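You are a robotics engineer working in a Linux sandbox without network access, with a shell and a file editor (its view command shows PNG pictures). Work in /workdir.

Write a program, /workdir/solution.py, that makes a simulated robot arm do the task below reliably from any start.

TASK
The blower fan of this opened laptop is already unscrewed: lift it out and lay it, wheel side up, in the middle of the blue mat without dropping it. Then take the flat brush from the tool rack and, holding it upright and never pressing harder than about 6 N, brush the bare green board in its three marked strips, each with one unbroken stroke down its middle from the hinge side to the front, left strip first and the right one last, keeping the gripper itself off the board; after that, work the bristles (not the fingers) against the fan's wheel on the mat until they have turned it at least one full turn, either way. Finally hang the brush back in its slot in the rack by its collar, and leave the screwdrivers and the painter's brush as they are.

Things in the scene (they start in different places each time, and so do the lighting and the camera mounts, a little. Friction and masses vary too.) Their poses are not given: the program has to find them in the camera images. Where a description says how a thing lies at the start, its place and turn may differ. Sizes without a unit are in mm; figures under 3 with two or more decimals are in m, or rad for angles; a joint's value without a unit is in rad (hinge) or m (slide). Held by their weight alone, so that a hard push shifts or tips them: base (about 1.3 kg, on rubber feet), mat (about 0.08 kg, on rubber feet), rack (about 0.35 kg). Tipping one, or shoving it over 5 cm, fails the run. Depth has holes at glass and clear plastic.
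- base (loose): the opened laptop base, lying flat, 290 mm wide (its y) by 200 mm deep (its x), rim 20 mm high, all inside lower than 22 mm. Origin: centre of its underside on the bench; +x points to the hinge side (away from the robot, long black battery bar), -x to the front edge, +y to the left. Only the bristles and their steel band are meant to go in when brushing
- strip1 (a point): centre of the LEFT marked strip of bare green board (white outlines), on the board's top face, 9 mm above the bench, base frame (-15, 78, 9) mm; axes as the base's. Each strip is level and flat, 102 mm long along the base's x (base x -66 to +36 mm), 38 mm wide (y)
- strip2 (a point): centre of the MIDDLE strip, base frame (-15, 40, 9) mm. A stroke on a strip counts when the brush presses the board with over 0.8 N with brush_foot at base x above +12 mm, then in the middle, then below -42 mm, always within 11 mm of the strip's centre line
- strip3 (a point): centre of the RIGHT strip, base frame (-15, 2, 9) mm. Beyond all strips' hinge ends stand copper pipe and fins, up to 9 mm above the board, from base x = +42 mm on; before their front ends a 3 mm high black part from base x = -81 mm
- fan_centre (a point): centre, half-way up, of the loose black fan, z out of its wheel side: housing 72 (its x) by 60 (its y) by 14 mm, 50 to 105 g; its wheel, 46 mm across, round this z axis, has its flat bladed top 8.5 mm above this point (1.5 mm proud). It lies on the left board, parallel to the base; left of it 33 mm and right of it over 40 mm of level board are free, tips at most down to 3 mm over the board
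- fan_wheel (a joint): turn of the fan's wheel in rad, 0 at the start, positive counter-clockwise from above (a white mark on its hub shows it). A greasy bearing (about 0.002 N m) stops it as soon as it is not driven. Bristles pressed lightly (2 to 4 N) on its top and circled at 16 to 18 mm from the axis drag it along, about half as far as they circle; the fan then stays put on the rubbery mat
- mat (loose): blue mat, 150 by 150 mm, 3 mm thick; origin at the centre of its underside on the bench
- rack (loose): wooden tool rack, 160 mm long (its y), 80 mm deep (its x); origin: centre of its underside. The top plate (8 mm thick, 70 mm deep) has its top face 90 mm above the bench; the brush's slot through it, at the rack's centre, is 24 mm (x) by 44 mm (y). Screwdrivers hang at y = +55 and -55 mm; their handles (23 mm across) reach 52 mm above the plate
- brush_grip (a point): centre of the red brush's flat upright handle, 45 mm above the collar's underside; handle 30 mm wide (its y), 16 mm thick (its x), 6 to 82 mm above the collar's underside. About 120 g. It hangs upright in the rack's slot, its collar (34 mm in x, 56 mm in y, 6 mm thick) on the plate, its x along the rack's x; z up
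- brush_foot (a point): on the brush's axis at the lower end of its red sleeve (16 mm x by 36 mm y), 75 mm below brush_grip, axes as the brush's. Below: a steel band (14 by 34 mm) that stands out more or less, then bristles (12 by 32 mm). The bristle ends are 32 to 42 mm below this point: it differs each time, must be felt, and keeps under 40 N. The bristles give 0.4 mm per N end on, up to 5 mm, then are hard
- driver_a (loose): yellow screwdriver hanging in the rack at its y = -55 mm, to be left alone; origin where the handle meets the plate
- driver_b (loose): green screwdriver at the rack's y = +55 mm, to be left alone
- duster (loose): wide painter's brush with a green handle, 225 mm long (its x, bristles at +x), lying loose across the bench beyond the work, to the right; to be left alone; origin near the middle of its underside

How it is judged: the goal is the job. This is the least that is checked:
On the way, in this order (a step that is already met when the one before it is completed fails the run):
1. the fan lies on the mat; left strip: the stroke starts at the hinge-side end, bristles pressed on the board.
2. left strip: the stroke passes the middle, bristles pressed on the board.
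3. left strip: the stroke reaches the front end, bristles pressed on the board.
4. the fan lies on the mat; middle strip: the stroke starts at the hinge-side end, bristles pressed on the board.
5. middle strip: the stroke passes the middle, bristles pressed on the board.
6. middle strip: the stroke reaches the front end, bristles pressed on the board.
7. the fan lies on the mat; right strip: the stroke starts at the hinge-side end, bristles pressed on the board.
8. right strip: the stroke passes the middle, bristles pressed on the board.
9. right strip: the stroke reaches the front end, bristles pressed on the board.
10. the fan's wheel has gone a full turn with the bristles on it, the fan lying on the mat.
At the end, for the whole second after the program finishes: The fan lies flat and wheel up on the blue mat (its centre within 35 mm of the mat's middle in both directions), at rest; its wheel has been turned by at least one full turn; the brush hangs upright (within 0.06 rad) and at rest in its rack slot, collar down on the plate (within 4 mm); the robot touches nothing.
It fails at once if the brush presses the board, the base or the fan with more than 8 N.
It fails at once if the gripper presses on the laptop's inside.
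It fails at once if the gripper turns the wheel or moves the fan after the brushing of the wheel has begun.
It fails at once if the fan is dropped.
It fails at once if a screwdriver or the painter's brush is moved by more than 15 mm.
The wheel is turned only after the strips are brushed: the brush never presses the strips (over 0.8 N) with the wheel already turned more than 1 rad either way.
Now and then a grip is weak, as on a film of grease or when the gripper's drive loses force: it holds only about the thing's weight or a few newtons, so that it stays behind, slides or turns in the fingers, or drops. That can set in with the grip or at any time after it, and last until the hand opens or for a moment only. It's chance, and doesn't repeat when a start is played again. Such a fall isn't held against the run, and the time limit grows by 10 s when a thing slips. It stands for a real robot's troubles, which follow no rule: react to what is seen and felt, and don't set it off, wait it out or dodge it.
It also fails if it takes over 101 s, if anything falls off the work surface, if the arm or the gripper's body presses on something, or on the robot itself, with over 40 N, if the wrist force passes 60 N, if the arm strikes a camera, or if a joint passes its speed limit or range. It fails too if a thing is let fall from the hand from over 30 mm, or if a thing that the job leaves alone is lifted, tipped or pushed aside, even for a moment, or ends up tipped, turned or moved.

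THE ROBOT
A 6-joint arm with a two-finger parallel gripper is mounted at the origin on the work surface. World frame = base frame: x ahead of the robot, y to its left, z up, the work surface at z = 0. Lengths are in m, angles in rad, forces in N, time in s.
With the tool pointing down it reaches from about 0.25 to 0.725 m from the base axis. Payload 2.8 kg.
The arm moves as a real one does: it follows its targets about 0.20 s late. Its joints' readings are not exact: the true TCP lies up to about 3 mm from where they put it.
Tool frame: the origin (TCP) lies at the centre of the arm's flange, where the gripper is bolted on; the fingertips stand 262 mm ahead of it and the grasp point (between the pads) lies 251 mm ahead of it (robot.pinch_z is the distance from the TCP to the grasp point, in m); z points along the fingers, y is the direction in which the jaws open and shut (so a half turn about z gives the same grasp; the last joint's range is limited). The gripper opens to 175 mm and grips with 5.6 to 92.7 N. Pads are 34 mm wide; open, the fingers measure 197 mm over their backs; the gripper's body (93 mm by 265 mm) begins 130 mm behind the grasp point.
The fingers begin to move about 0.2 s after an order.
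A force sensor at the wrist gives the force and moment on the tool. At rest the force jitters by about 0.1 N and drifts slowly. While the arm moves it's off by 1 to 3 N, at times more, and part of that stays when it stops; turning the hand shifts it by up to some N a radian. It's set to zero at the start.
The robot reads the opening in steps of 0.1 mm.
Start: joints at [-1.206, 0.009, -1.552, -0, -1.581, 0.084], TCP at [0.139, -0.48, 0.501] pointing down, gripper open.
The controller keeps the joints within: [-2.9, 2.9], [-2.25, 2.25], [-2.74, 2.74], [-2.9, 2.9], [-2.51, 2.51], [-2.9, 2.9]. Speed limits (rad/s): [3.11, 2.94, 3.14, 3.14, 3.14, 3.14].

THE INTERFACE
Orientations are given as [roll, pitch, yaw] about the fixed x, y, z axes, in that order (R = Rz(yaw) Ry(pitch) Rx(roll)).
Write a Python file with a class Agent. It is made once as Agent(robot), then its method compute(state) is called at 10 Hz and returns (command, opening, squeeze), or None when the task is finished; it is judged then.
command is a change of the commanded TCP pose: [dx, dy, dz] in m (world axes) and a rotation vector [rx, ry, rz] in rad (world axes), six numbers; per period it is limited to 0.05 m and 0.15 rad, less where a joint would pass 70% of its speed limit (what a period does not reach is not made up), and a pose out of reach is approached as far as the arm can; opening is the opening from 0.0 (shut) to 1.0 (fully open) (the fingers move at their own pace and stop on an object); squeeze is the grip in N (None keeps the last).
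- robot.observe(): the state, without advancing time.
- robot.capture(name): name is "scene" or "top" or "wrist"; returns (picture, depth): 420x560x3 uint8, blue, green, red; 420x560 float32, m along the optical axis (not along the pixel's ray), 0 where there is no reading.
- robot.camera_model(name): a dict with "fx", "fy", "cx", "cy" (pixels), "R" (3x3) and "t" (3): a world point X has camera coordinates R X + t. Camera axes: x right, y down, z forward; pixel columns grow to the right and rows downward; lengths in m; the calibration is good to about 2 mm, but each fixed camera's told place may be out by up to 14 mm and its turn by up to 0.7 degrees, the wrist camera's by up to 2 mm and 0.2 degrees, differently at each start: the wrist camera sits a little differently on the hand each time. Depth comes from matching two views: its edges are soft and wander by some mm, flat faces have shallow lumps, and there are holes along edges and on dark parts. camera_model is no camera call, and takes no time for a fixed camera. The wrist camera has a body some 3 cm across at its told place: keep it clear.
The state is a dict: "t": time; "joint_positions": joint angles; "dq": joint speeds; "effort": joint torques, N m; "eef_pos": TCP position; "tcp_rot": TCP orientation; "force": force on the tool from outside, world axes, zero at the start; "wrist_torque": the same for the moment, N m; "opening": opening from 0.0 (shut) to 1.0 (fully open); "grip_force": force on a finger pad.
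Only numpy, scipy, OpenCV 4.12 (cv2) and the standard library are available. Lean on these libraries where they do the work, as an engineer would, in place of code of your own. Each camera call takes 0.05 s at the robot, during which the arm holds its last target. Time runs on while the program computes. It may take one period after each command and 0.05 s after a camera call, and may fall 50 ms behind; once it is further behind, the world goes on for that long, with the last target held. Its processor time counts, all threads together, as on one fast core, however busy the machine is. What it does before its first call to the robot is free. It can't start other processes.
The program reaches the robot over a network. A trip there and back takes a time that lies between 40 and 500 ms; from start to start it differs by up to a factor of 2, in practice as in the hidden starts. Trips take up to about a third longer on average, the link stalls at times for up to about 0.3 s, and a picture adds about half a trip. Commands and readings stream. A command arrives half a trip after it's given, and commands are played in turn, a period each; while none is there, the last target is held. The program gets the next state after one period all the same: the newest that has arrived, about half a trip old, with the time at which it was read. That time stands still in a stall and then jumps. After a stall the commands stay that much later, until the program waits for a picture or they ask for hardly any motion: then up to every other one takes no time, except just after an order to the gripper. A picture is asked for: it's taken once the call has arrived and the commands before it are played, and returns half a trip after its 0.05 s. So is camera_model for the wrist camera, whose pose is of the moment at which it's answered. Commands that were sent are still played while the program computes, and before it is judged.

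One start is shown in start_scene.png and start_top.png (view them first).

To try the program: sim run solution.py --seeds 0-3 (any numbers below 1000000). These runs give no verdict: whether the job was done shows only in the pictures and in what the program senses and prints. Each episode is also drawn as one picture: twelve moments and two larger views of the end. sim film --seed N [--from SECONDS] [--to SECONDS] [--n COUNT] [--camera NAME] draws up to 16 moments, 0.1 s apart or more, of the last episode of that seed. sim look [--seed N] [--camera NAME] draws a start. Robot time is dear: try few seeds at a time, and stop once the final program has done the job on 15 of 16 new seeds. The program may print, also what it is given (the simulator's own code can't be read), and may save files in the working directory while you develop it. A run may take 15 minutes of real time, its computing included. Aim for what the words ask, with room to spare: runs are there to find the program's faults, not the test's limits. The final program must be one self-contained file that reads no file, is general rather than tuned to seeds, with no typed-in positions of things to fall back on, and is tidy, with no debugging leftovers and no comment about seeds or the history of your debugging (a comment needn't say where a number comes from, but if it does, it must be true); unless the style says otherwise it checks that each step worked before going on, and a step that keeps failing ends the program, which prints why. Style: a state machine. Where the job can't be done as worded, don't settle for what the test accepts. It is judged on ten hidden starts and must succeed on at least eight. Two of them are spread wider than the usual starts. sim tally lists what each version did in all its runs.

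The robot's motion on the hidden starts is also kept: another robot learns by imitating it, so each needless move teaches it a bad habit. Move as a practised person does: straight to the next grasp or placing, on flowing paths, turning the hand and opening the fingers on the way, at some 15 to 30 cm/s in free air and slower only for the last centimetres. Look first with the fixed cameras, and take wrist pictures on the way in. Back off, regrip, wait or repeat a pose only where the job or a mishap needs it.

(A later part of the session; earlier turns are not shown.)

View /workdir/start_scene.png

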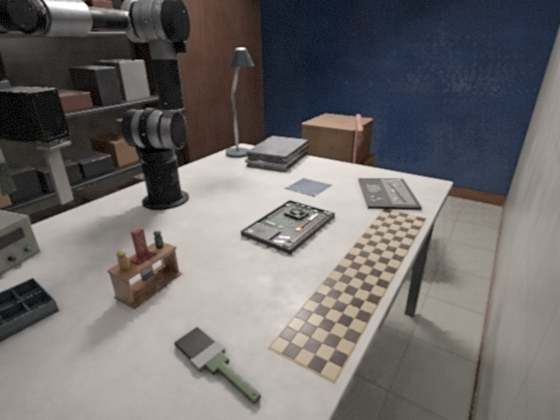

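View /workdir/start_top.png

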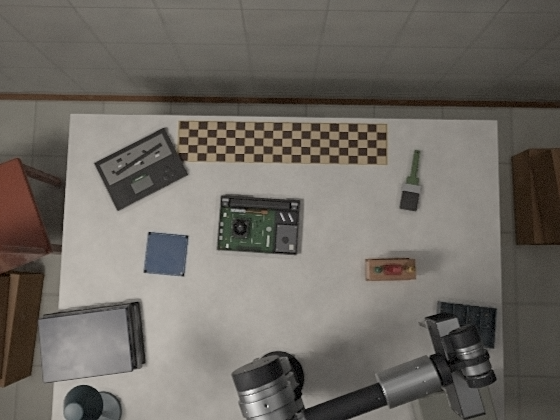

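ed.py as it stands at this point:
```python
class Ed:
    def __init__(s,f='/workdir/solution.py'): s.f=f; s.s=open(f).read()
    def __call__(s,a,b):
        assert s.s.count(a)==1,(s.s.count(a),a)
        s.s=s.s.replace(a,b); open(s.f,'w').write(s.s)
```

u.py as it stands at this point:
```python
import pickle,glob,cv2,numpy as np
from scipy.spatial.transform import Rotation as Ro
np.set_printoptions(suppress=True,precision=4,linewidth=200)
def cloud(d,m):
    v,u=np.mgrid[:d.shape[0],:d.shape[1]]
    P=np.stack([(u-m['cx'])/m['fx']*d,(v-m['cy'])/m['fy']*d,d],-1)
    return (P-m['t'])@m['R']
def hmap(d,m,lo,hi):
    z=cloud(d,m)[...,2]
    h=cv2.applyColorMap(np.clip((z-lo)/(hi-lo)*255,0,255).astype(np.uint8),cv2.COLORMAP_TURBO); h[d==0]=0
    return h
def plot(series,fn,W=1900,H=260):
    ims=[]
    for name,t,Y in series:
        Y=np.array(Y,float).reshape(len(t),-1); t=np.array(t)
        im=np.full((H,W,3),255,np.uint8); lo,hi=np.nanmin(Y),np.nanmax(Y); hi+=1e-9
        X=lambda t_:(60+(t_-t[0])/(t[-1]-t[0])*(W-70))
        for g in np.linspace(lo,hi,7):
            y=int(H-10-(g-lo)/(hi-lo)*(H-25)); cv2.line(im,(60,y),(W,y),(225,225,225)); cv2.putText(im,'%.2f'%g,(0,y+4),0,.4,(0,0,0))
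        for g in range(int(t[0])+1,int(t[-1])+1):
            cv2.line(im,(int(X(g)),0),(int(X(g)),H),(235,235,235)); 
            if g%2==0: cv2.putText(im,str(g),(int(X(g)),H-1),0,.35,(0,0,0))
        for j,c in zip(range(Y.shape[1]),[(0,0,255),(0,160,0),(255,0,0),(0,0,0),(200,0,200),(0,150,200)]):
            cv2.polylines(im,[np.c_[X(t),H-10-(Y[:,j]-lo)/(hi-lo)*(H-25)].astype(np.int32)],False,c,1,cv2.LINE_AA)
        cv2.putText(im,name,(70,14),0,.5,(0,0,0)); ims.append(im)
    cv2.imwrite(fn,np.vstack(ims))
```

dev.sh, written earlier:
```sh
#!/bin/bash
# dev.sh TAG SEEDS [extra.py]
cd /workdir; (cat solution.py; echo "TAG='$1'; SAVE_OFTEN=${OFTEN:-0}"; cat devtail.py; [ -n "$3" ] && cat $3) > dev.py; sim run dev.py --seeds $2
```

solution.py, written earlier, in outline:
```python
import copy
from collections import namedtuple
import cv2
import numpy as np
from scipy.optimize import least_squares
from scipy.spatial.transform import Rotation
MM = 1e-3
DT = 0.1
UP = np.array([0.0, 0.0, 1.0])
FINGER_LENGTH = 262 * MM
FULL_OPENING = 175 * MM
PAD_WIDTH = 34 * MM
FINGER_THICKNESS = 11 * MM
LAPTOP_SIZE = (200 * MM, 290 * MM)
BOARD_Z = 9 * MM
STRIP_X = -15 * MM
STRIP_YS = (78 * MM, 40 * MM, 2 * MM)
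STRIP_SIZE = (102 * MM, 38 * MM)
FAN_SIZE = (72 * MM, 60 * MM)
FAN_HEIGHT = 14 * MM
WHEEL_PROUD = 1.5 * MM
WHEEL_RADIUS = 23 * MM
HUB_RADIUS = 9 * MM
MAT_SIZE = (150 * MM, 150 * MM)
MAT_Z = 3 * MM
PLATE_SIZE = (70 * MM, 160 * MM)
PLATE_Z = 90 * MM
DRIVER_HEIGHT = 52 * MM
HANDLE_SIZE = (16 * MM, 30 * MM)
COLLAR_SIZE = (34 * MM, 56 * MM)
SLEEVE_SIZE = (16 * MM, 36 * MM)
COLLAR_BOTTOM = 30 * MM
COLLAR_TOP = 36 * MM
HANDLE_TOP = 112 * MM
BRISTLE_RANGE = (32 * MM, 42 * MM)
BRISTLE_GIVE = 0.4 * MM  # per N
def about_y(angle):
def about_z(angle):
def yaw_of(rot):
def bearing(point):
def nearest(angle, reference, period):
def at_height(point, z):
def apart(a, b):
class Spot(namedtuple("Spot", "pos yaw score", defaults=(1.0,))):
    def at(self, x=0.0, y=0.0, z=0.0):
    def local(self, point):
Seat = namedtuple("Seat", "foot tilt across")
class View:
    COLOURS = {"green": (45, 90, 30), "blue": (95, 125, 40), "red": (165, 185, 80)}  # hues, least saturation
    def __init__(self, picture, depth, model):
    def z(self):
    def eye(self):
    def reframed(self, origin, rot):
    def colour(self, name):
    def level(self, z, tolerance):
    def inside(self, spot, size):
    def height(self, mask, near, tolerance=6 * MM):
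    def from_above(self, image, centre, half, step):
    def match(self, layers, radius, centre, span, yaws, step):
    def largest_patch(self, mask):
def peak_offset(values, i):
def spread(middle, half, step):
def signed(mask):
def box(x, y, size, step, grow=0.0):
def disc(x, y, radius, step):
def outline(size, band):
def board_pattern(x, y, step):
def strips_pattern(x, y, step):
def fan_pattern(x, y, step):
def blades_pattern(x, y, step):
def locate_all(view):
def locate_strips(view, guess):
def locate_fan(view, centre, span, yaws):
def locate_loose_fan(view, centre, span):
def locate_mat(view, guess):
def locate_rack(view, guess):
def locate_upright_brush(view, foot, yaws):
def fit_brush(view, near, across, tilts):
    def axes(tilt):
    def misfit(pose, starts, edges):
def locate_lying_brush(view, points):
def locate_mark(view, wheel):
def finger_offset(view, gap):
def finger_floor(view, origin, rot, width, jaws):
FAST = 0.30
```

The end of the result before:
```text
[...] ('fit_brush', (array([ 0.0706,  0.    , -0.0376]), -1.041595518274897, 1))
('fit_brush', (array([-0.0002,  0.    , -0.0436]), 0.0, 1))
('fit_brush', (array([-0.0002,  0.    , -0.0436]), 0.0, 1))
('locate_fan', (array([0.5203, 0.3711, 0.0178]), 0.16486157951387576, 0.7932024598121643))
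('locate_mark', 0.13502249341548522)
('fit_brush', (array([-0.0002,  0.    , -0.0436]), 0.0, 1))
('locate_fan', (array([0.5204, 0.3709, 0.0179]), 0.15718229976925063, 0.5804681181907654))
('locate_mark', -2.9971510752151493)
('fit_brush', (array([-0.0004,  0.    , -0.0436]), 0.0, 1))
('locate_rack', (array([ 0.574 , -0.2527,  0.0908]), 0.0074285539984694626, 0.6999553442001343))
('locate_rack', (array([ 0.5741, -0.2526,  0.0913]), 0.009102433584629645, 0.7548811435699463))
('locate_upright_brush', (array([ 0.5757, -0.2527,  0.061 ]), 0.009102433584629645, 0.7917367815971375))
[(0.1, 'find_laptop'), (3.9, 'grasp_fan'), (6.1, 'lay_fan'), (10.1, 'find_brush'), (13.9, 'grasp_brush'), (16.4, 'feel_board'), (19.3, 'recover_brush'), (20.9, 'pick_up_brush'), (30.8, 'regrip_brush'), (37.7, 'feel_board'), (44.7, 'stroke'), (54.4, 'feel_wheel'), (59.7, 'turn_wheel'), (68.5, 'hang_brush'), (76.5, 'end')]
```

```bash
cd /workdir; sim film --seed 14 --from 60.2 --to 68.6 --n 16 --camera wrist; ls pics | tail -3
```

View /workdir/a.png

View /workdir/b.png

```text
picture: /workdir/pics/part_1_14.png
film_7_1.png
part_0_14.png
part_1_14.png
```

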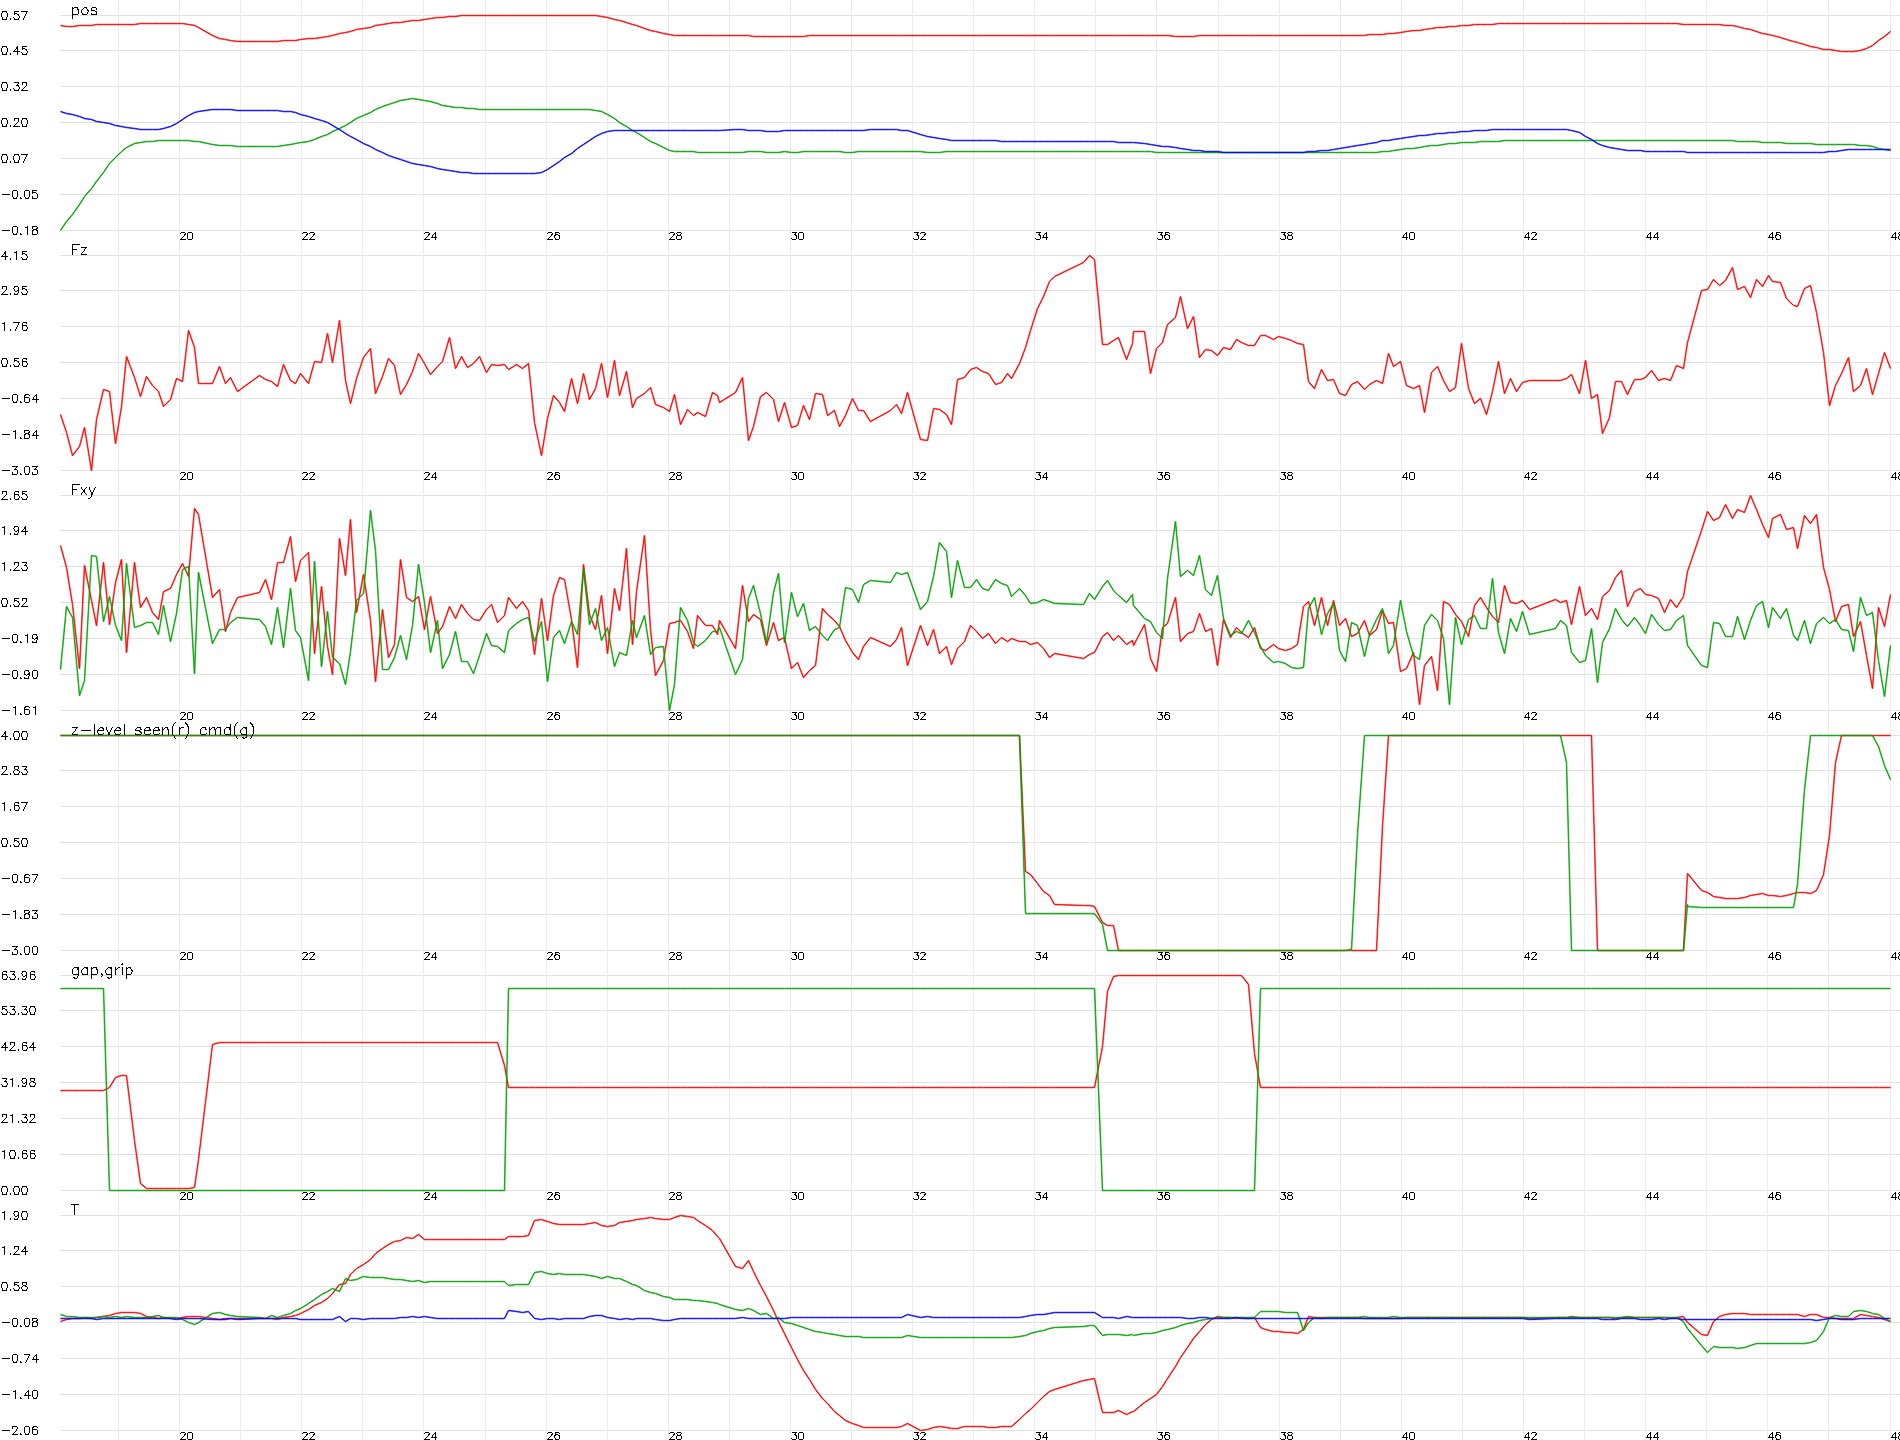

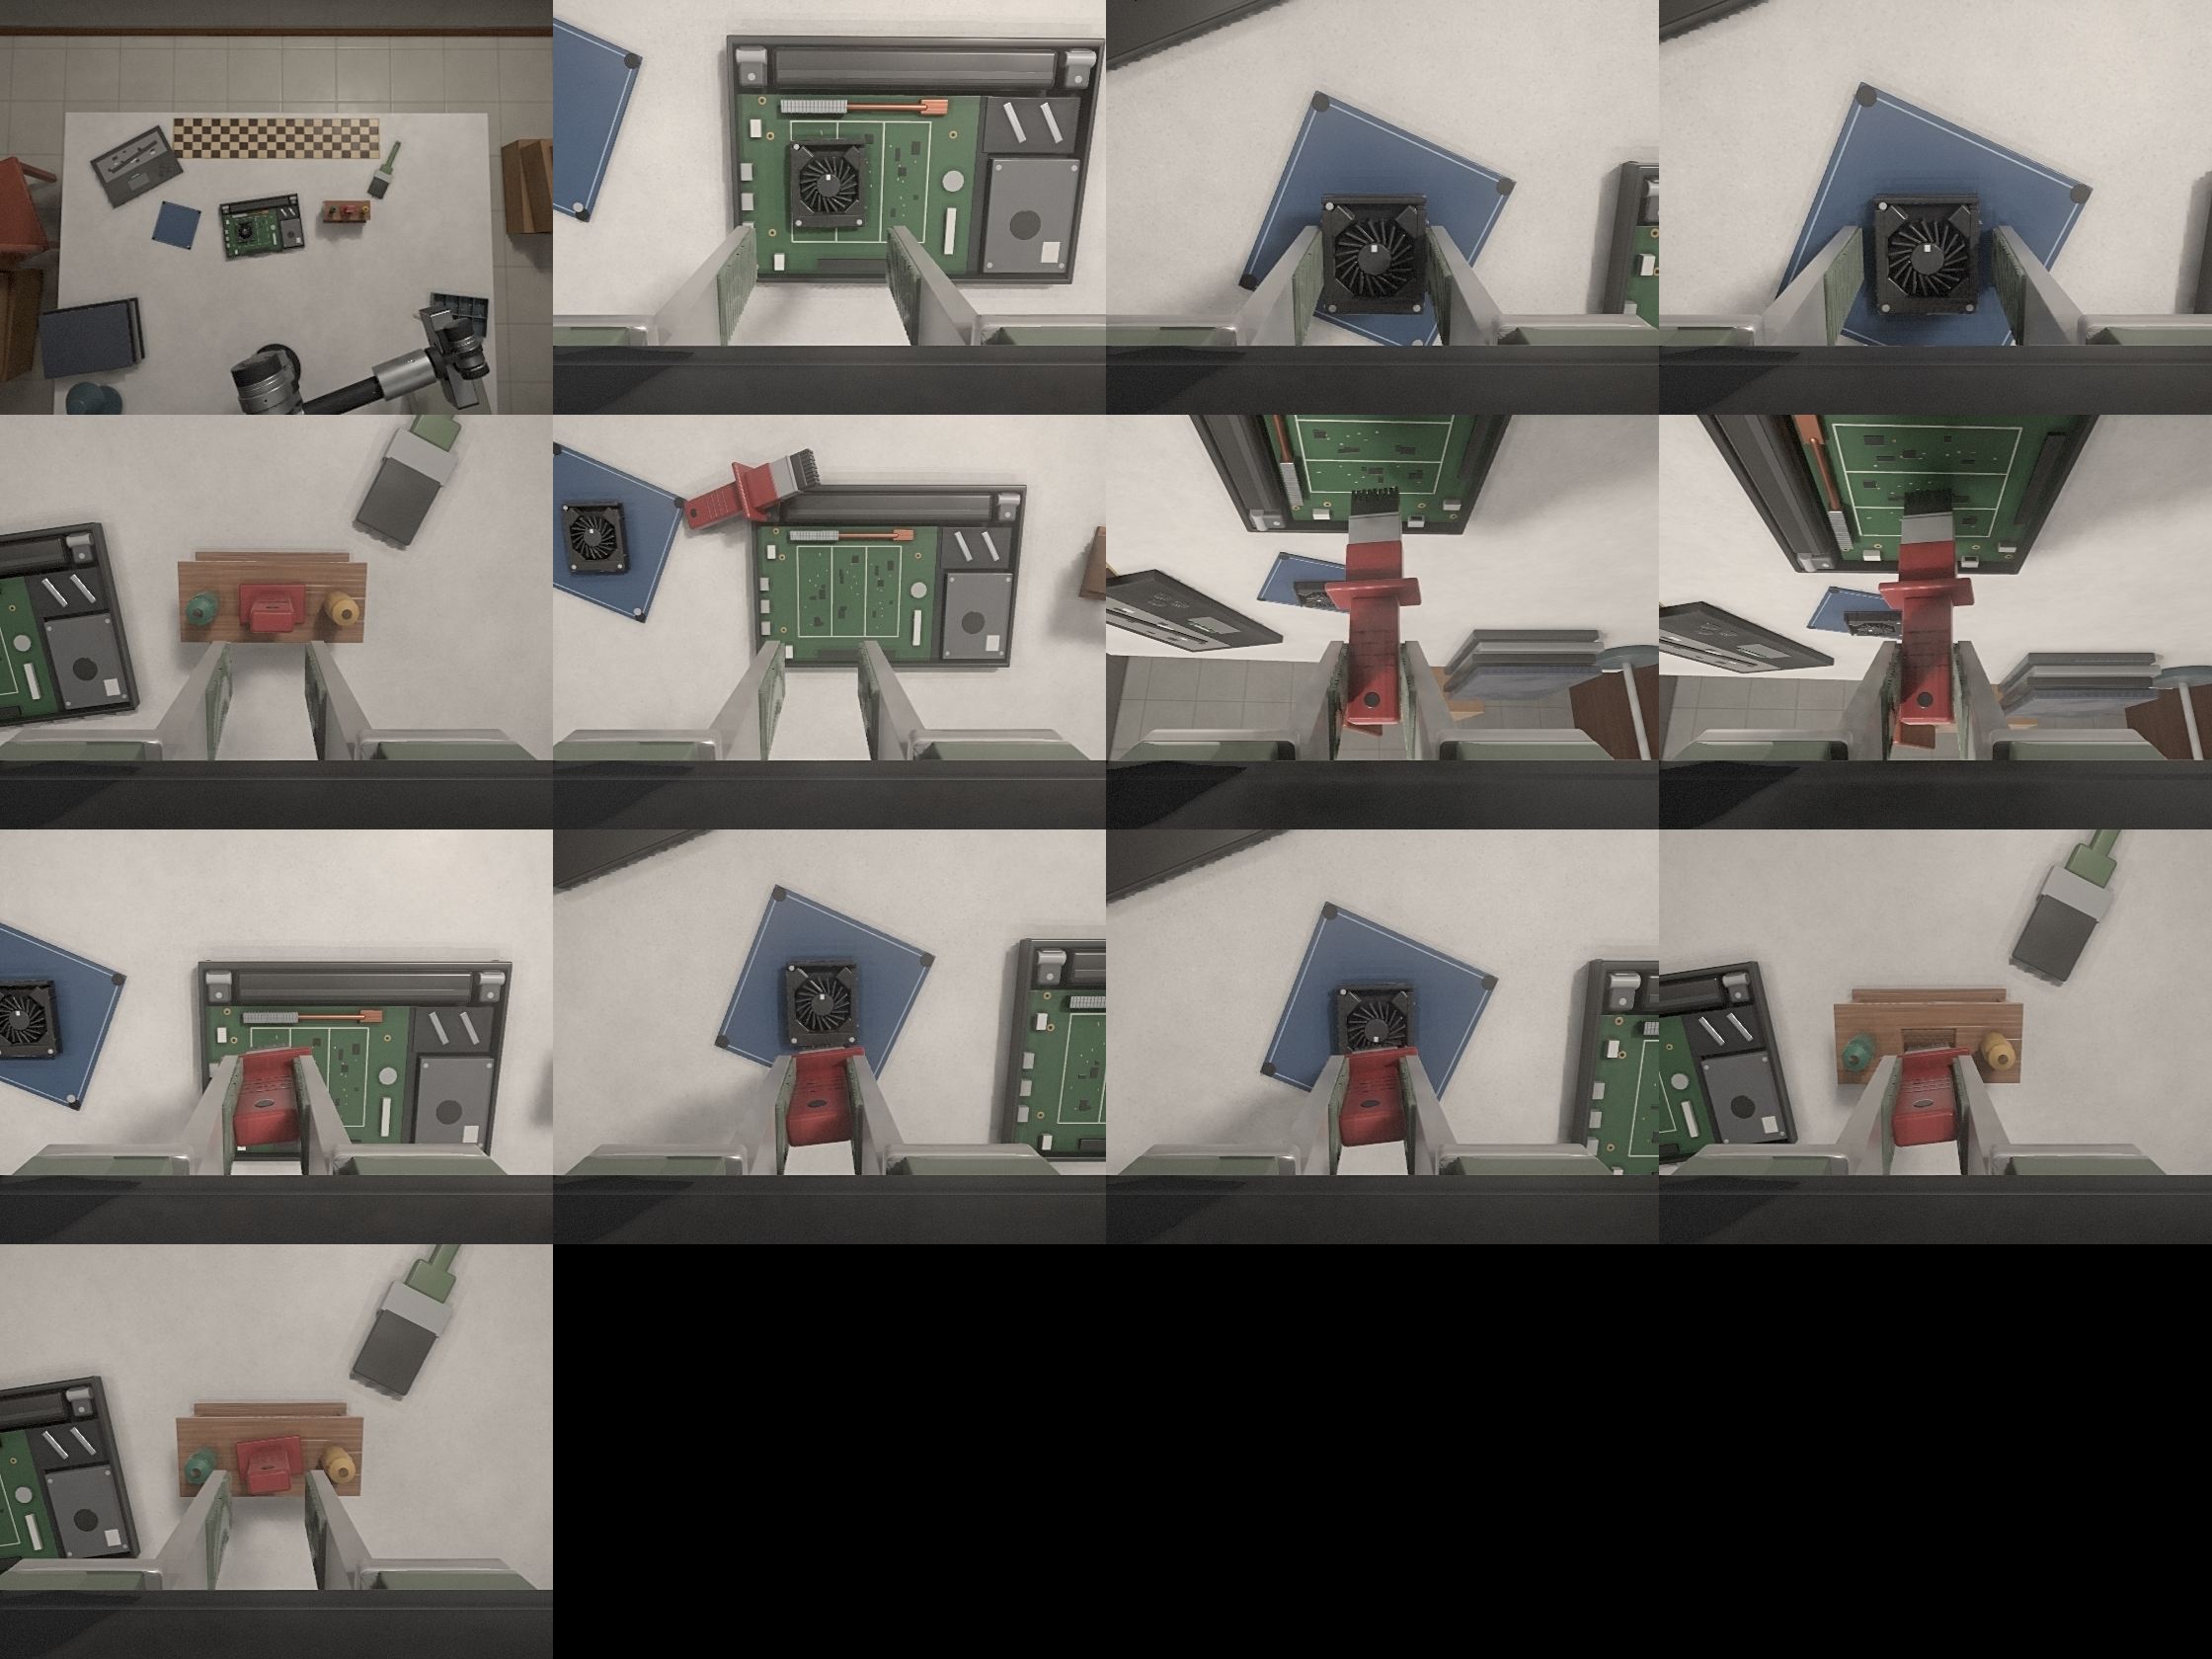

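View /workdir/pics/part_1_14.png

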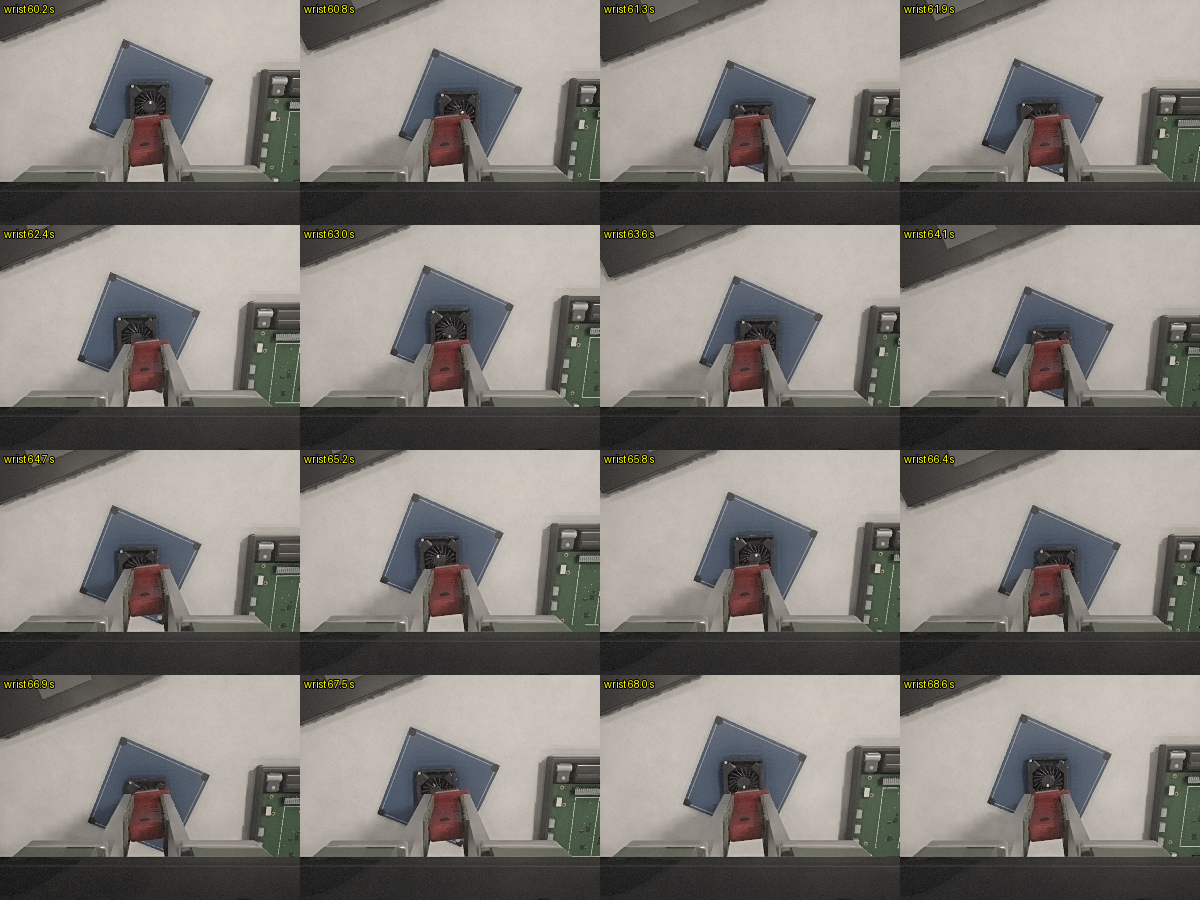

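```bash
cd /workdir; python3 - <<'E'
from ed import Ed
R=Ed()
R('''# The brush's foot and its tilt about y, in a frame whose y is the brush's axis `across` (0: x, 1: y).
Seat = namedtuple("Seat", "foot tilt across")''','''# The brush's foot, its tilt about y and its twist about itself, in a frame whose y is about
# the brush's own axis `across` (0: x, 1: y).
Seat = namedtuple("Seat", "foot tilt across twist", defaults=(0.0,))''')
R('''    seen = view.points[view.valid & view.colour("red") & (abs(y) < 6 * MM) & (np.hypot(x, z) < near)][:, ::2]
    if len(seen) < 100:
        return None
    seen = seen[::len(seen) // 300 + 1].astype(float)
''','''    points = view.points[view.valid & view.colour("red") & (abs(y) < 6 * MM) & (np.hypot(x, z) < near)].astype(float)
    if len(points) < 100:
        return None
    seen = points[::len(points) // 300 + 1, ::2]
''')
R('''    tilt = tilt if abs(tilt) > 0.025 else 0.0
    foot = middle - axes(tilt)[:, 1] * HANDLE_TOP / 2
    return Seat(np.array([foot[0], 0.0, foot[1]]), tilt, across)
''','''    out, up = ((points[:, ::2] - fit.x[:2]) @ axes(tilt)).T
    face = (abs(abs(out) - handle) < 3 * MM) & (up < -15 * MM) & (up > COLLAR_TOP - HANDLE_TOP + 8 * MM)
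    twist = -np.polyfit(points[face, 1], out[face], 1)[0] if face.sum() > 100 else 0.0
    tilt, twist = (angle if abs(angle) > 0.03 else 0.0 for angle in (tilt, float(twist)))
    foot = middle - axes(tilt)[:, 1] * HANDLE_TOP / 2
    return Seat(np.array([foot[0], 0.0, foot[1]]), tilt, across, twist)
''')
R("return about_z(yaw) * about_y(-self.seat.tilt)","return about_z(yaw - self.seat.twist) * about_y(-self.seat.tilt)")
R("        yaw = yaw_of(arm.rot)\n        if end[2]","        yaw = yaw_of(arm.rot) + self.seat.twist\n        if end[2]")
R('''        foot = arm.pos + arm.rot.apply(self.seat.foot)
        yield from arm.release(COLLAR_SIZE[1] + 8 * MM)
        yield from arm.glide([Leg(foot - GOOD_SEAT.foot + 4 * MM * UP, 0.08)], about_z(yaw))
''','''        return (yield from self.take_again(COLLAR_SIZE[1] + 8 * MM))

    def take_again(self, jaws):
        """Let go of the brush where it stands or hangs, and close on it squarely."""
        arm = self.arm
        foot, yaw = arm.pos + arm.rot.apply(self.seat.foot), yaw_of(arm.rot) + self.seat.twist
        yield from arm.release(jaws)
        yield from arm.glide([Leg(foot - GOOD_SEAT.foot + 4 * MM * UP, 0.08)], about_z(yaw))
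''')
R('''        yield from arm.wait(0.2)
        yield from arm.release(BRUSH_JAWS)
''','''        yield from arm.wait(0.2)
        if self.turned < WHEEL_TURNS:
            return (yield from self.take_again(BRUSH_JAWS))
        yield from arm.release(BRUSH_JAWS)
''')
R("        return None if self.turned >= WHEEL_TURNS else self.grasp_brush\n","        return None\n")
R("max(WHEEL_DRAG * self.circled - 0.1, 0.0), 1.0)","WHEEL_DRAG * self.circled, 1.0)")
R("WHEEL_DRAG = 0.4 ","WHEEL_DRAG = 0.42 ")
R("MOST_MISHAPS = 3","MOST_MISHAPS = 4")
R("start + (BRISTLE_RANGE[1] + 80 * MM) * UP","start + (BRISTLE_RANGE[1] + 48 * MM) * UP")
R('''        arm = self.arm
        lifted = at_height(arm.pos, max(arm.pos[2] + 5 * MM, height))
''','''        arm = self.arm
        yield arm.go(arm.pos + np.clip(arm.seen_pos[2] - arm.pos[2], 0, 25 * MM) * UP)  # call off any descent
        lifted = at_height(arm.pos, max(arm.pos[2] + 5 * MM, height))
''')
R('''        if np.linalg.norm(self.seen_pos - self.pos) > 5 * MM:
''','''        if settle and np.linalg.norm(self.seen_pos - self.pos) > 5 * MM:  # late, or short of its target
''')
R('''    def see_brush_held(self):''','''    def see_brush_held(self, settle=SETTLE):''')
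R('''        view = yield from arm.look()
        tilts =''','''        view = yield from arm.look(settle)
        tilts =''')
R('''            yield from arm.wait(0.3)
            view = yield from arm.look(settle=0)
''','''            view = yield from arm.look()
''')
R("_, firm = yield from self.see_brush_held()","_, firm = yield from self.see_brush_held(settle=0)")
R("def look(self, settle=0.5):","def look(self, settle=SETTLE):")
R("TURN_RATE = 1.0\n","TURN_RATE = 1.0\nSETTLE = 0.5\n")
R('''        yield from self.see_brush_held()
        return (yield from self.take_again(COLLAR''','''        yield from self.see_brush_held()
        return (yield from self.take_again(COLLAR''')
E
cat > t6.py <<'E'
from u import *
import solution as S
for f in sorted(glob.glob('d/[ce]_*.pkl')):
    o=pickle.load(open(f,'rb')); print(f,end=' ')
    for v,(n,st) in zip(o['views'],o['pics']):
        if st['grip_force']>40 and st['opening']<.2:
            R=Ro.from_euler('xyz',st['tcp_rot'])*S.FLIP
            s=S.fit_brush(S.View(*v).reframed(st['eef_pos']-R.apply([0,0,.262]),R),.11,int(st['opening']>.13),np.array([0,-.3,.3,-1,1])); print('(%.2f %.2f)'%(s.tilt,s.twist),end=' ')
    print()
E
python3 t6.py
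cat > inj.py <<'E'

_A2=Agent
class Agent(_A2):
    """INJ: list of (state, seconds after entering, kind, periods); one is claimed per episode"""
    plan=None; left=None; fake=False
    def compute(s,st):
        if s.fake:
            if s.arm.held_width is None: s.fake=False
            else: st=dict(st,grip_force=st['grip_force']*.5)
        c=super().compute(st)
        if s.plan is None:
            import os
            for i,p in enumerate(INJ):
                try: os.mkdir('/workdir/d/claim_%s_%d'%(TAG,i))
                except OSError: continue
                s.plan=p; print('inject',p); break
        if c is not None and s.left is None and s.last==s.plan[0] and st['t']-s.states[-1][0]>=s.plan[1]:
            s.left=s.plan[3]; s.fake=s.plan[2]=='fake'
        if c is not None and s.left and s.plan[2]=='drop':
            s.left-=1; return c[0],((s.arm.held_width or .03)+.003)/.175,c[2]
        return c
E
(echo "INJ=[('lay_fan',0.7,'drop',3),('lay_fan',0.9,'drop',3),('lay_fan',1.15,'drop',3),('feel_board',0.3,'fake',0),('feel_board',3.2,'drop',2),('turn_wheel',3,'fake',0),('hang_brush',1.0,'drop',3),('feel_board',1.1,'drop',3)]"; cat inj.py) > i1.py; OFTEN=1 ./dev.sh f 17-24 i1.py;  python3 summ.py d/f_*
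```

```text
d/c_1272308.pkl (0.00 -0.04) (0.00 0.00) (0.00 0.00) (0.00 0.00) 
d/c_1278715.pkl (0.00 0.05) (0.00 0.00) (0.00 0.04) (0.00 0.03) 
d/c_1285543.pkl (0.00 0.00) (0.00 0.07) (0.00 0.03) (0.00 0.06) (0.00 0.04) (0.00 0.04) (0.00 0.00) 
d/c_1288590.pkl (0.00 0.00) (0.00 0.00) (0.00 0.00) (0.00 0.06) 
d/c_1322973.pkl (0.00 -0.07) (0.00 0.00) (0.00 0.00) (0.00 -0.05) 
d/c_1362531.pkl (0.00 0.00) (-0.24 0.00) (-0.24 0.00) (0.00 0.00) (0.00 0.00) (0.00 0.00) (0.00 0.00) (0.00 0.00) (0.00 0.00) (0.00 0.00) 
d/e_1452890.pkl (-1.04 0.14) (-1.04 0.14) (0.00 0.15) (0.00 0.12) (0.00 0.11) (0.00 0.18) 
d/e_1452975.pkl (-1.04 0.00) (-1.04 0.00) (0.00 0.00) (0.00 0.00) (0.00 0.00) (0.00 0.03) 
d/e_1453059.pkl (1.05 0.00) (1.05 0.00) (0.00 0.05) (0.00 0.04) (0.00 0.04) (0.00 0.00) 
seed 17: ran (64.91 s, 0.71 s of it while the program computed)
  peaks (forces smoothed over 0.04 s; joint_speed as a share of its limit): {'wrist_N': 5.14, 'joint_speed': 0.24}
  printed:
    inject ('lay_fan', 0.9, 'drop', 3)
    8.0 s: in lay_fan: the load has left the fingers; going to recover_fan
    LOG /workdir/d/f_1627115.pkl
    21.7 s: in feel_board: the grip has gone weak; going to hang_brush
    63.5 s: done; the wheel has made 1.28 turns
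    0.1:find_laptop 3.8:grasp_fan 6.2:lay_fan 8.0:recover_fan 9.7:grasp_fan 12.1:lay_fan 15.7:find_brush 19.3:grasp_brush 21.5:feel_board 21.7:hang_brush 24.7:feel_board 31.8:stroke 41.5:feel_wheel 46.6:turn_wheel 55.3:hang_brush 63.3:end
seed 18: ran (63.55 s, 0.68 s of it while the program computed)
  peaks (forces smoothed over 0.04 s; joint_speed as a share of its limit): {'wrist_N': 2.93, 'joint_speed': 0.45}
  printed:
    inject ('lay_fan', 0.7, 'drop', 3)
    7.3 s: in lay_fan: the load has left the fingers; going to recover_fan
    LOG /workdir/d/f_1627858.pkl
    62.2 s: done; the wheel has made 1.25 turns
    0.0:find_laptop 3.8:grasp_fan 5.9:lay_fan 7.3:recover_fan 9.1:grasp_fan 13.9:lay_fan 17.6:find_brush 21.6:grasp_brush 23.7:feel_board 30.3:stroke 40.0:feel_wheel 45.0:turn_wheel 53.8:hang_brush 62.0:end
seed 19: ran (61.17 s, 0.59 s of it while the program computed)
  peaks (forces smoothed over 0.04 s; joint_speed as a share of its limit): {'wrist_N': 4.15, 'joint_speed': 0.25}
  printed:
    inject ('feel_board', 0.3, 'fake', 0)
    LOG /workdir/d/f_1627127.pkl
    17.3 s: in feel_board: the grip has gone weak; going to hang_brush
    59.8 s: done; the wheel has made 1.20 turns
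    0.2:find_laptop 4.2:grasp_fan 6.4:lay_fan 10.7:find_brush 14.6:grasp_brush 16.9:feel_board 17.3:hang_brush 20.8:feel_board 27.4:stroke 37.1:feel_wheel 42.4:turn_wheel 51.2:hang_brush 59.4:end
seed 20: ran (63.58 s, 0.64 s of it while the program computed)
  peaks (forces smoothed over 0.04 s; joint_speed as a share of its limit): {'wrist_N': 3.04, 'joint_speed': 0.27}
  printed:
    inject ('lay_fan', 1.15, 'drop', 3)
    8.3 s: in lay_fan: the load has left the fingers; going to recover_fan
    LOG /workdir/d/f_1628436.pkl
    62.1 s: done; the wheel has made 1.20 turns
    0.1:find_laptop 4.0:grasp_fan 6.2:lay_fan 8.3:recover_fan 10.2:grasp_fan 12.7:lay_fan 16.7:find_brush 20.3:grasp_brush 22.6:feel_board 30.0:stroke 39.7:feel_wheel 45.3:turn_wheel 54.1:hang_brush 61.9:end
seed 21: ran (68.39 s, 0.54 s of it while the program computed)
  peaks (forces smoothed over 0.04 s; joint_speed as a share of its limit): {'wrist_N': 12.85, 'joint_speed': 0.23}
  printed:
    inject ('feel_board', 3.2, 'drop', 2)
    LOG /workdir/d/f_1679301.pkl
    28.0 s: in stroke: the bristles have left the board in mid-stroke; going to regrip_brush
    67.0 s: done; the wheel has made 1.26 turns
    0.1:find_laptop 3.9:grasp_fan 6.1:lay_fan 11.0:find_brush 15.2:grasp_brush 17.5:feel_board 21.9:stroke 28.0:regrip_brush 34.0:feel_board 38.0:stroke 44.0:feel_wheel 49.5:turn_wheel 58.3:hang_brush 66.7:end
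seed 22: ran (68.92 s, 0.82 s of it while the program computed)
  peaks (forces smoothed over 0.04 s; joint_speed as a share of its limit): {'wrist_N': 5.47, 'joint_speed': 0.24}
  printed:
    inject ('turn_wheel', 3, 'fake', 0)
    LOG /workdir/d/f_1681518.pkl
    41.8 s: in turn_wheel: the brush is slipping; going to regrip_brush
    67.5 s: done; the wheel has made 1.27 turns
    0.1:find_laptop 3.9:grasp_fan 6.3:lay_fan 10.6:find_brush 14.6:grasp_brush 16.8:feel_board 23.6:stroke 33.3:feel_wheel 38.6:turn_wheel 41.8:regrip_brush 47.5:feel_wheel 52.8:turn_wheel 59.0:hang_brush 67.2:end
seed 23: ran (79.67 s, 0.72 s of it while the program computed)
  peaks (forces smoothed over 0.04 s; joint_speed as a share of its limit): {'wrist_N': 23.17, 'joint_speed': 0.57}
  printed:
    inject ('hang_brush', 1.0, 'drop', 3)
    LOG /workdir/d/f_1685382.pkl
    47.8 s: in hang_brush: the load has left the fingers; going to recover_brush
    78.3 s: done; the wheel has made 1.26 turns
    0.1:find_laptop 3.6:grasp_fan 5.8:lay_fan 10.2:find_brush 14.5:grasp_brush 16.7:feel_board 22.2:stroke 31.9:feel_wheel 37.2:turn_wheel 46.0:hang_brush 47.8:recover_brush 49.7:pick_up_brush 60.4:regrip_brush 70.1:hang_brush 78.0:end
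seed 24: ran (28.89 s, 0.23 s of it while the program computed)
  peaks (forces smoothed over 0.04 s; joint_speed as a share of its limit): {'wrist_N': 3.27, 'joint_speed': 0.23}
  printed:
    inject ('feel_board', 1.1, 'drop', 3)
    LOG /workdir/d/f_1685752.pkl
    18.9 s: in feel_board: the load has left the fingers; going to recover_brush
    20.9 s: in recover_brush: there is no room for the fingers beside the brush; going to recover_brush
    22.6 s: in recover_brush: there is no room for the fingers beside the brush; going to recover_brush
    24.2 s: in recover_brush: the brush is not seen; going to recover_brush
    25.9 s: in recover_brush: the brush is not seen; going to recover_brush
    27.5 s: giving up in recover_brush: the brush is not seen
    0.1:find_laptop 3.6:grasp_fan 5.8:lay_fan 10.3:find_brush 14.7:grasp_brush 16.9:feel_board 18.9:recover_brush 27.3:end
seed 17 drawn, picture: /workdir/pics/film_30_17.png
seed 18 drawn, picture: /workdir/pics/film_30_18.png
seed 19 drawn, picture: /workdir/pics/film_30_19.png
seed 20 drawn, picture: /workdir/pics/film_30_20.png
seed 21 drawn, picture: /workdir/pics/film_30_21.png
seed 22 drawn, picture: /workdir/pics/film_30_22.png
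seed 23 drawn, picture: /workdir/pics/film_30_23.png
seed 24 drawn, picture: /workdir/pics/film_30_24.png
8 run
== d/f_1627115.pkl end 63.3
   strips:0.93 fan:0.89 fan:0.87 mat:0.70 fan:0.74 fan:0.89 rack:0.89 upright_brush:0.83 rack:0.69 fan:0.78 fan:0.57 rack:0.70 rack:0.75 upright_brush:0.77
   held [((-1.3, -39.8), 0.0), ((-0.1, -43.3), 0.0), ((0.0, -43.3), 0.0), ((0.0, -43.5), 0.0), ((-0.2, -43.3), 0.0)]
   marks [-0.06, -1.82] fing [array([ 1.7081, -0.5349,  0.    ])]
   stroke x 26..-56 y 77.9..78.1  F min 2.3 mean 2.9 max 3.8
   stroke x 27..-56 y 38.4..40.0  F min 2.1 mean 2.9 max 3.3
   stroke x 26..-56 y 0.7..2.2  F min 2.6 mean 2.9 max 3.8
   wheel F min 1.9 mean 2.7 max 4.0
   grip [(6.2, 35, 59.8), (7.6, 0, 61.3), (12.1, 35, 59.8), (15.6, 0, 60.6), (21.5, 60, 29.6), (21.7, 25, 29.9), (23.6, 0, 41.0), (24.7, 60, 29.6), (61.8, 0, 40.3)]
== d/f_1627127.pkl end 59.4
   strips:0.78 fan:0.89 mat:0.68 fan:0.74 fan:0.91 rack:0.87 upright_brush:0.83 rack:0.70 fan:0.80 fan:0.61 rack:0.71 rack:0.76 upright_brush:0.83
   held [((-1.5, -40.2), 0.0), ((0.0, -43.8), 0.0), ((-0.1, -43.8), 0.0), ((0.1, -43.9), 0.0), ((-0.2, -43.9), 0.0)]
   marks [-0.16, -1.42] fing [array([0.3069, 0.3912, 0.    ])]
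   stroke x 27..-59 y 78.0..78.1  F min 2.6 mean 3.0 max 3.6
   stroke x 26..-55 y 38.8..40.1  F min 2.5 mean 3.1 max 3.7
   stroke x 27..-57 y 1.0..2.2  F min 2.5 mean 3.0 max 3.8
   wheel F min 1.8 mean 2.7 max 3.8
   grip [(6.4, 35, 59.8), (10.7, 0, 65.2), (16.9, 60, 29.8), (17.3, 30, 29.6), (19.4, 60, 29.6), (19.7, 0, 36.6), (20.8, 60, 29.6), (57.9, 0, 40.3)]
== d/f_1627858.pkl end 62.0
   strips:0.82 fan:0.88 fan:0.73 mat:0.74 fan:0.71 fan:0.85 rack:0.90 upright_brush:0.83 fan:0.81 fan:0.61 rack:0.71 rack:0.75 upright_brush:0.86
   held [((-1.3, -39.8), 0.0), ((-1.0, -40.0), 0.0), ((-1.2, -39.9), 0.0), ((-1.2, -40.0), 0.0)]
   marks [-0.13, -1.72] fing [array([-0.4333, -1.0716,  0.    ])]
   stroke x 27..-57 y 77.9..78.3  F min 2.2 mean 2.9 max 3.6
   stroke x 28..-56 y 39.0..40.6  F min 2.4 mean 2.9 max 3.6
   stroke x 28..-57 y 1.0..2.5  F min 2.2 mean 3.1 max 3.8
   wheel F min 1.7 mean 2.8 max 3.8
   grip [(5.9, 33, 59.8), (6.9, 1, 60.1), (13.9, 35, 71.7), (17.5, 0, 72.7), (23.7, 59, 29.8), (60.5, 0, 39.6)]
== d/f_1628436.pkl end 61.9
   strips:0.87 fan:0.88 fan:0.86 mat:0.69 fan:0.71 fan:0.90 rack:0.87 upright_brush:0.79 fan:0.82 fan:0.60 rack:0.71 rack:0.74 upright_brush:0.77
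   held [((-1.1, -39.9), 0.0), ((-0.9, -39.9), 0.0), ((-0.8, -39.9), 0.0), ((-1.3, -39.8), 0.0)]
   marks [0.07, 1.31] fing [array([ 0.6765, -0.7328,  0.    ])]
   stroke x 25..-57 y 78.1..78.2  F min 2.5 mean 2.9 max 3.6
   stroke x 25..-54 y 38.7..40.1  F min 2.2 mean 3.2 max 3.7
   stroke x 27..-54 y 0.6..2.1  F min 2.2 mean 2.7 max 3.4
   wheel F min 1.9 mean 2.8 max 4.0
   grip [(6.2, 35, 59.8), (6.7, 15, 59.9), (6.8, 35, 59.7), (7.9, 0, 60.3), (12.7, 35, 59.8), (16.7, 0, 65.2), (22.6, 60, 29.6), (60.4, 0, 37.8)]
== d/f_1679301.pkl end 66.7
   strips:0.77 fan:0.88 mat:0.61 fan:0.74 fan:0.89 rack:0.87 upright_brush:0.81 fan:0.82 fan:0.61 rack:0.70 rack:0.75 upright_brush:0.81
   held [((-0.6, -39.7), 0.0), ((-0.6, -47.1), 0.0), ((-0.8, -47.0), 0.0), ((0.1, -42.5), 0.0), ((-0.0, -42.5), 0.0), ((0.1, -42.5), 0.0), ((0.0, -42.5), 0.0)]
   marks [-0.14, 1.48] fing [array([ 1.2431, -1.1036,  0.    ])]
   stroke x 32..-56 y 76.1..78.0  F min 3.7 mean 4.5 max 6.3
   stroke x 25..-32 y 38.3..39.1  F min 0.8 mean 1.2 max 1.6
   stroke x 28..-57 y 39.2..40.1  F min 2.4 mean 3.0 max 3.6
   stroke x 26..-57 y 0.6..2.0  F min 2.5 mean 2.9 max 3.4
   wheel F min 2.0 mean 2.8 max 3.7
   grip [(6.1, 35, 59.8), (11.0, 0, 71.2), (17.5, 60, 29.6), (21.1, 0, 32.1), (21.4, 60, 29.6), (32.8, 0, 36.6), (34.0, 60, 29.8), (65.2, 0, 35.2)]
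== d/f_1681518.pkl end 67.2
   strips:0.86 fan:0.88 mat:0.68 fan:0.72 fan:0.89 rack:0.87 upright_brush:0.82 fan:0.81 fan:0.80 fan:0.61 rack:0.70 rack:0.75 upright_brush:0.84
   held [((-1.5, -39.8), 0.0), ((-1.3, -39.7), 0.0), ((-1.4, -39.7), 0.0), ((-1.2, -39.8), 0.0), ((0.1, -42.0), 0.0), ((-0.0, -41.9), 0.0), ((-0.0, -42.0), 0.0)]
   marks [0.13, -2.72, -1.56] fing [array([ 0.1981, -1.0748,  0.    ])]
   stroke x 29..-58 y 77.9..78.0  F min 2.1 mean 3.0 max 3.7
   stroke x 28..-57 y 38.4..40.1  F min 1.9 mean 2.7 max 3.5
   stroke x 28..-57 y 0.6..2.1  F min 2.4 mean 2.9 max 3.6
   wheel F min 1.1 mean 2.8 max 5.2
   grip [(6.3, 35, 59.8), (10.6, 0, 65.2), (16.8, 60, 29.6), (41.7, 30, 29.6), (46.0, 60, 29.6), (46.3, 0, 36.6), (47.5, 60, 29.6), (65.7, 0, 38.8)]
== d/f_1685382.pkl end 78.0
   strips:0.84 fan:0.89 mat:0.64 fan:0.73 fan:0.89 rack:0.88 upright_brush:0.81 fan:0.81 fan:0.62 rack:0.70 rack:0.75 upright_brush:0.77
   held [((-0.9, -39.9), 0.0), ((-1.1, -40.0), 0.0), ((-1.1, -40.0), 0.0), ((55.0, -7.1), -1.746), ((69.1, -34.0), -1.046), ((69.4, -34.0), -1.047), ((0.8, -47.2), 0.0)]
   marks [-0.21, -1.87] fing [array([ 0.0715, -1.1538,  0.    ])]
   stroke x 29..-54 y 78.0..78.1  F min 2.5 mean 2.9 max 3.7
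   stroke x 27..-54 y 38.6..40.2  F min 2.5 mean 3.1 max 3.9
   stroke x 27..-54 y 0.8..2.3  F min 2.4 mean 2.8 max 3.4
   wheel F min 1.4 mean 2.8 max 4.2
   grip [(5.8, 35, 59.7), (10.2, 0, 71.9), (16.7, 59, 29.8), (47.4, 0, 32.4), (54.7, 60, 15.9), (65.1, 1, 16.1), (70.1, 60, 29.8), (76.6, 0, 38.8)]
== d/f_1685752.pkl end 27.3
   strips:0.89 fan:0.86 mat:0.55 fan:0.74 fan:0.90 rack:0.87 upright_brush:0.82
   held [((-63.5, -10.9), 1.652), ((95.7, -5.4), -1.6)]
   marks [] fing [array([1.915 , 0.8816, 0.    ])]
   grip [(5.8, 35, 59.8), (10.3, 0, 68.4), (16.9, 60, 29.6), (18.5, 0, 31.1)]
```

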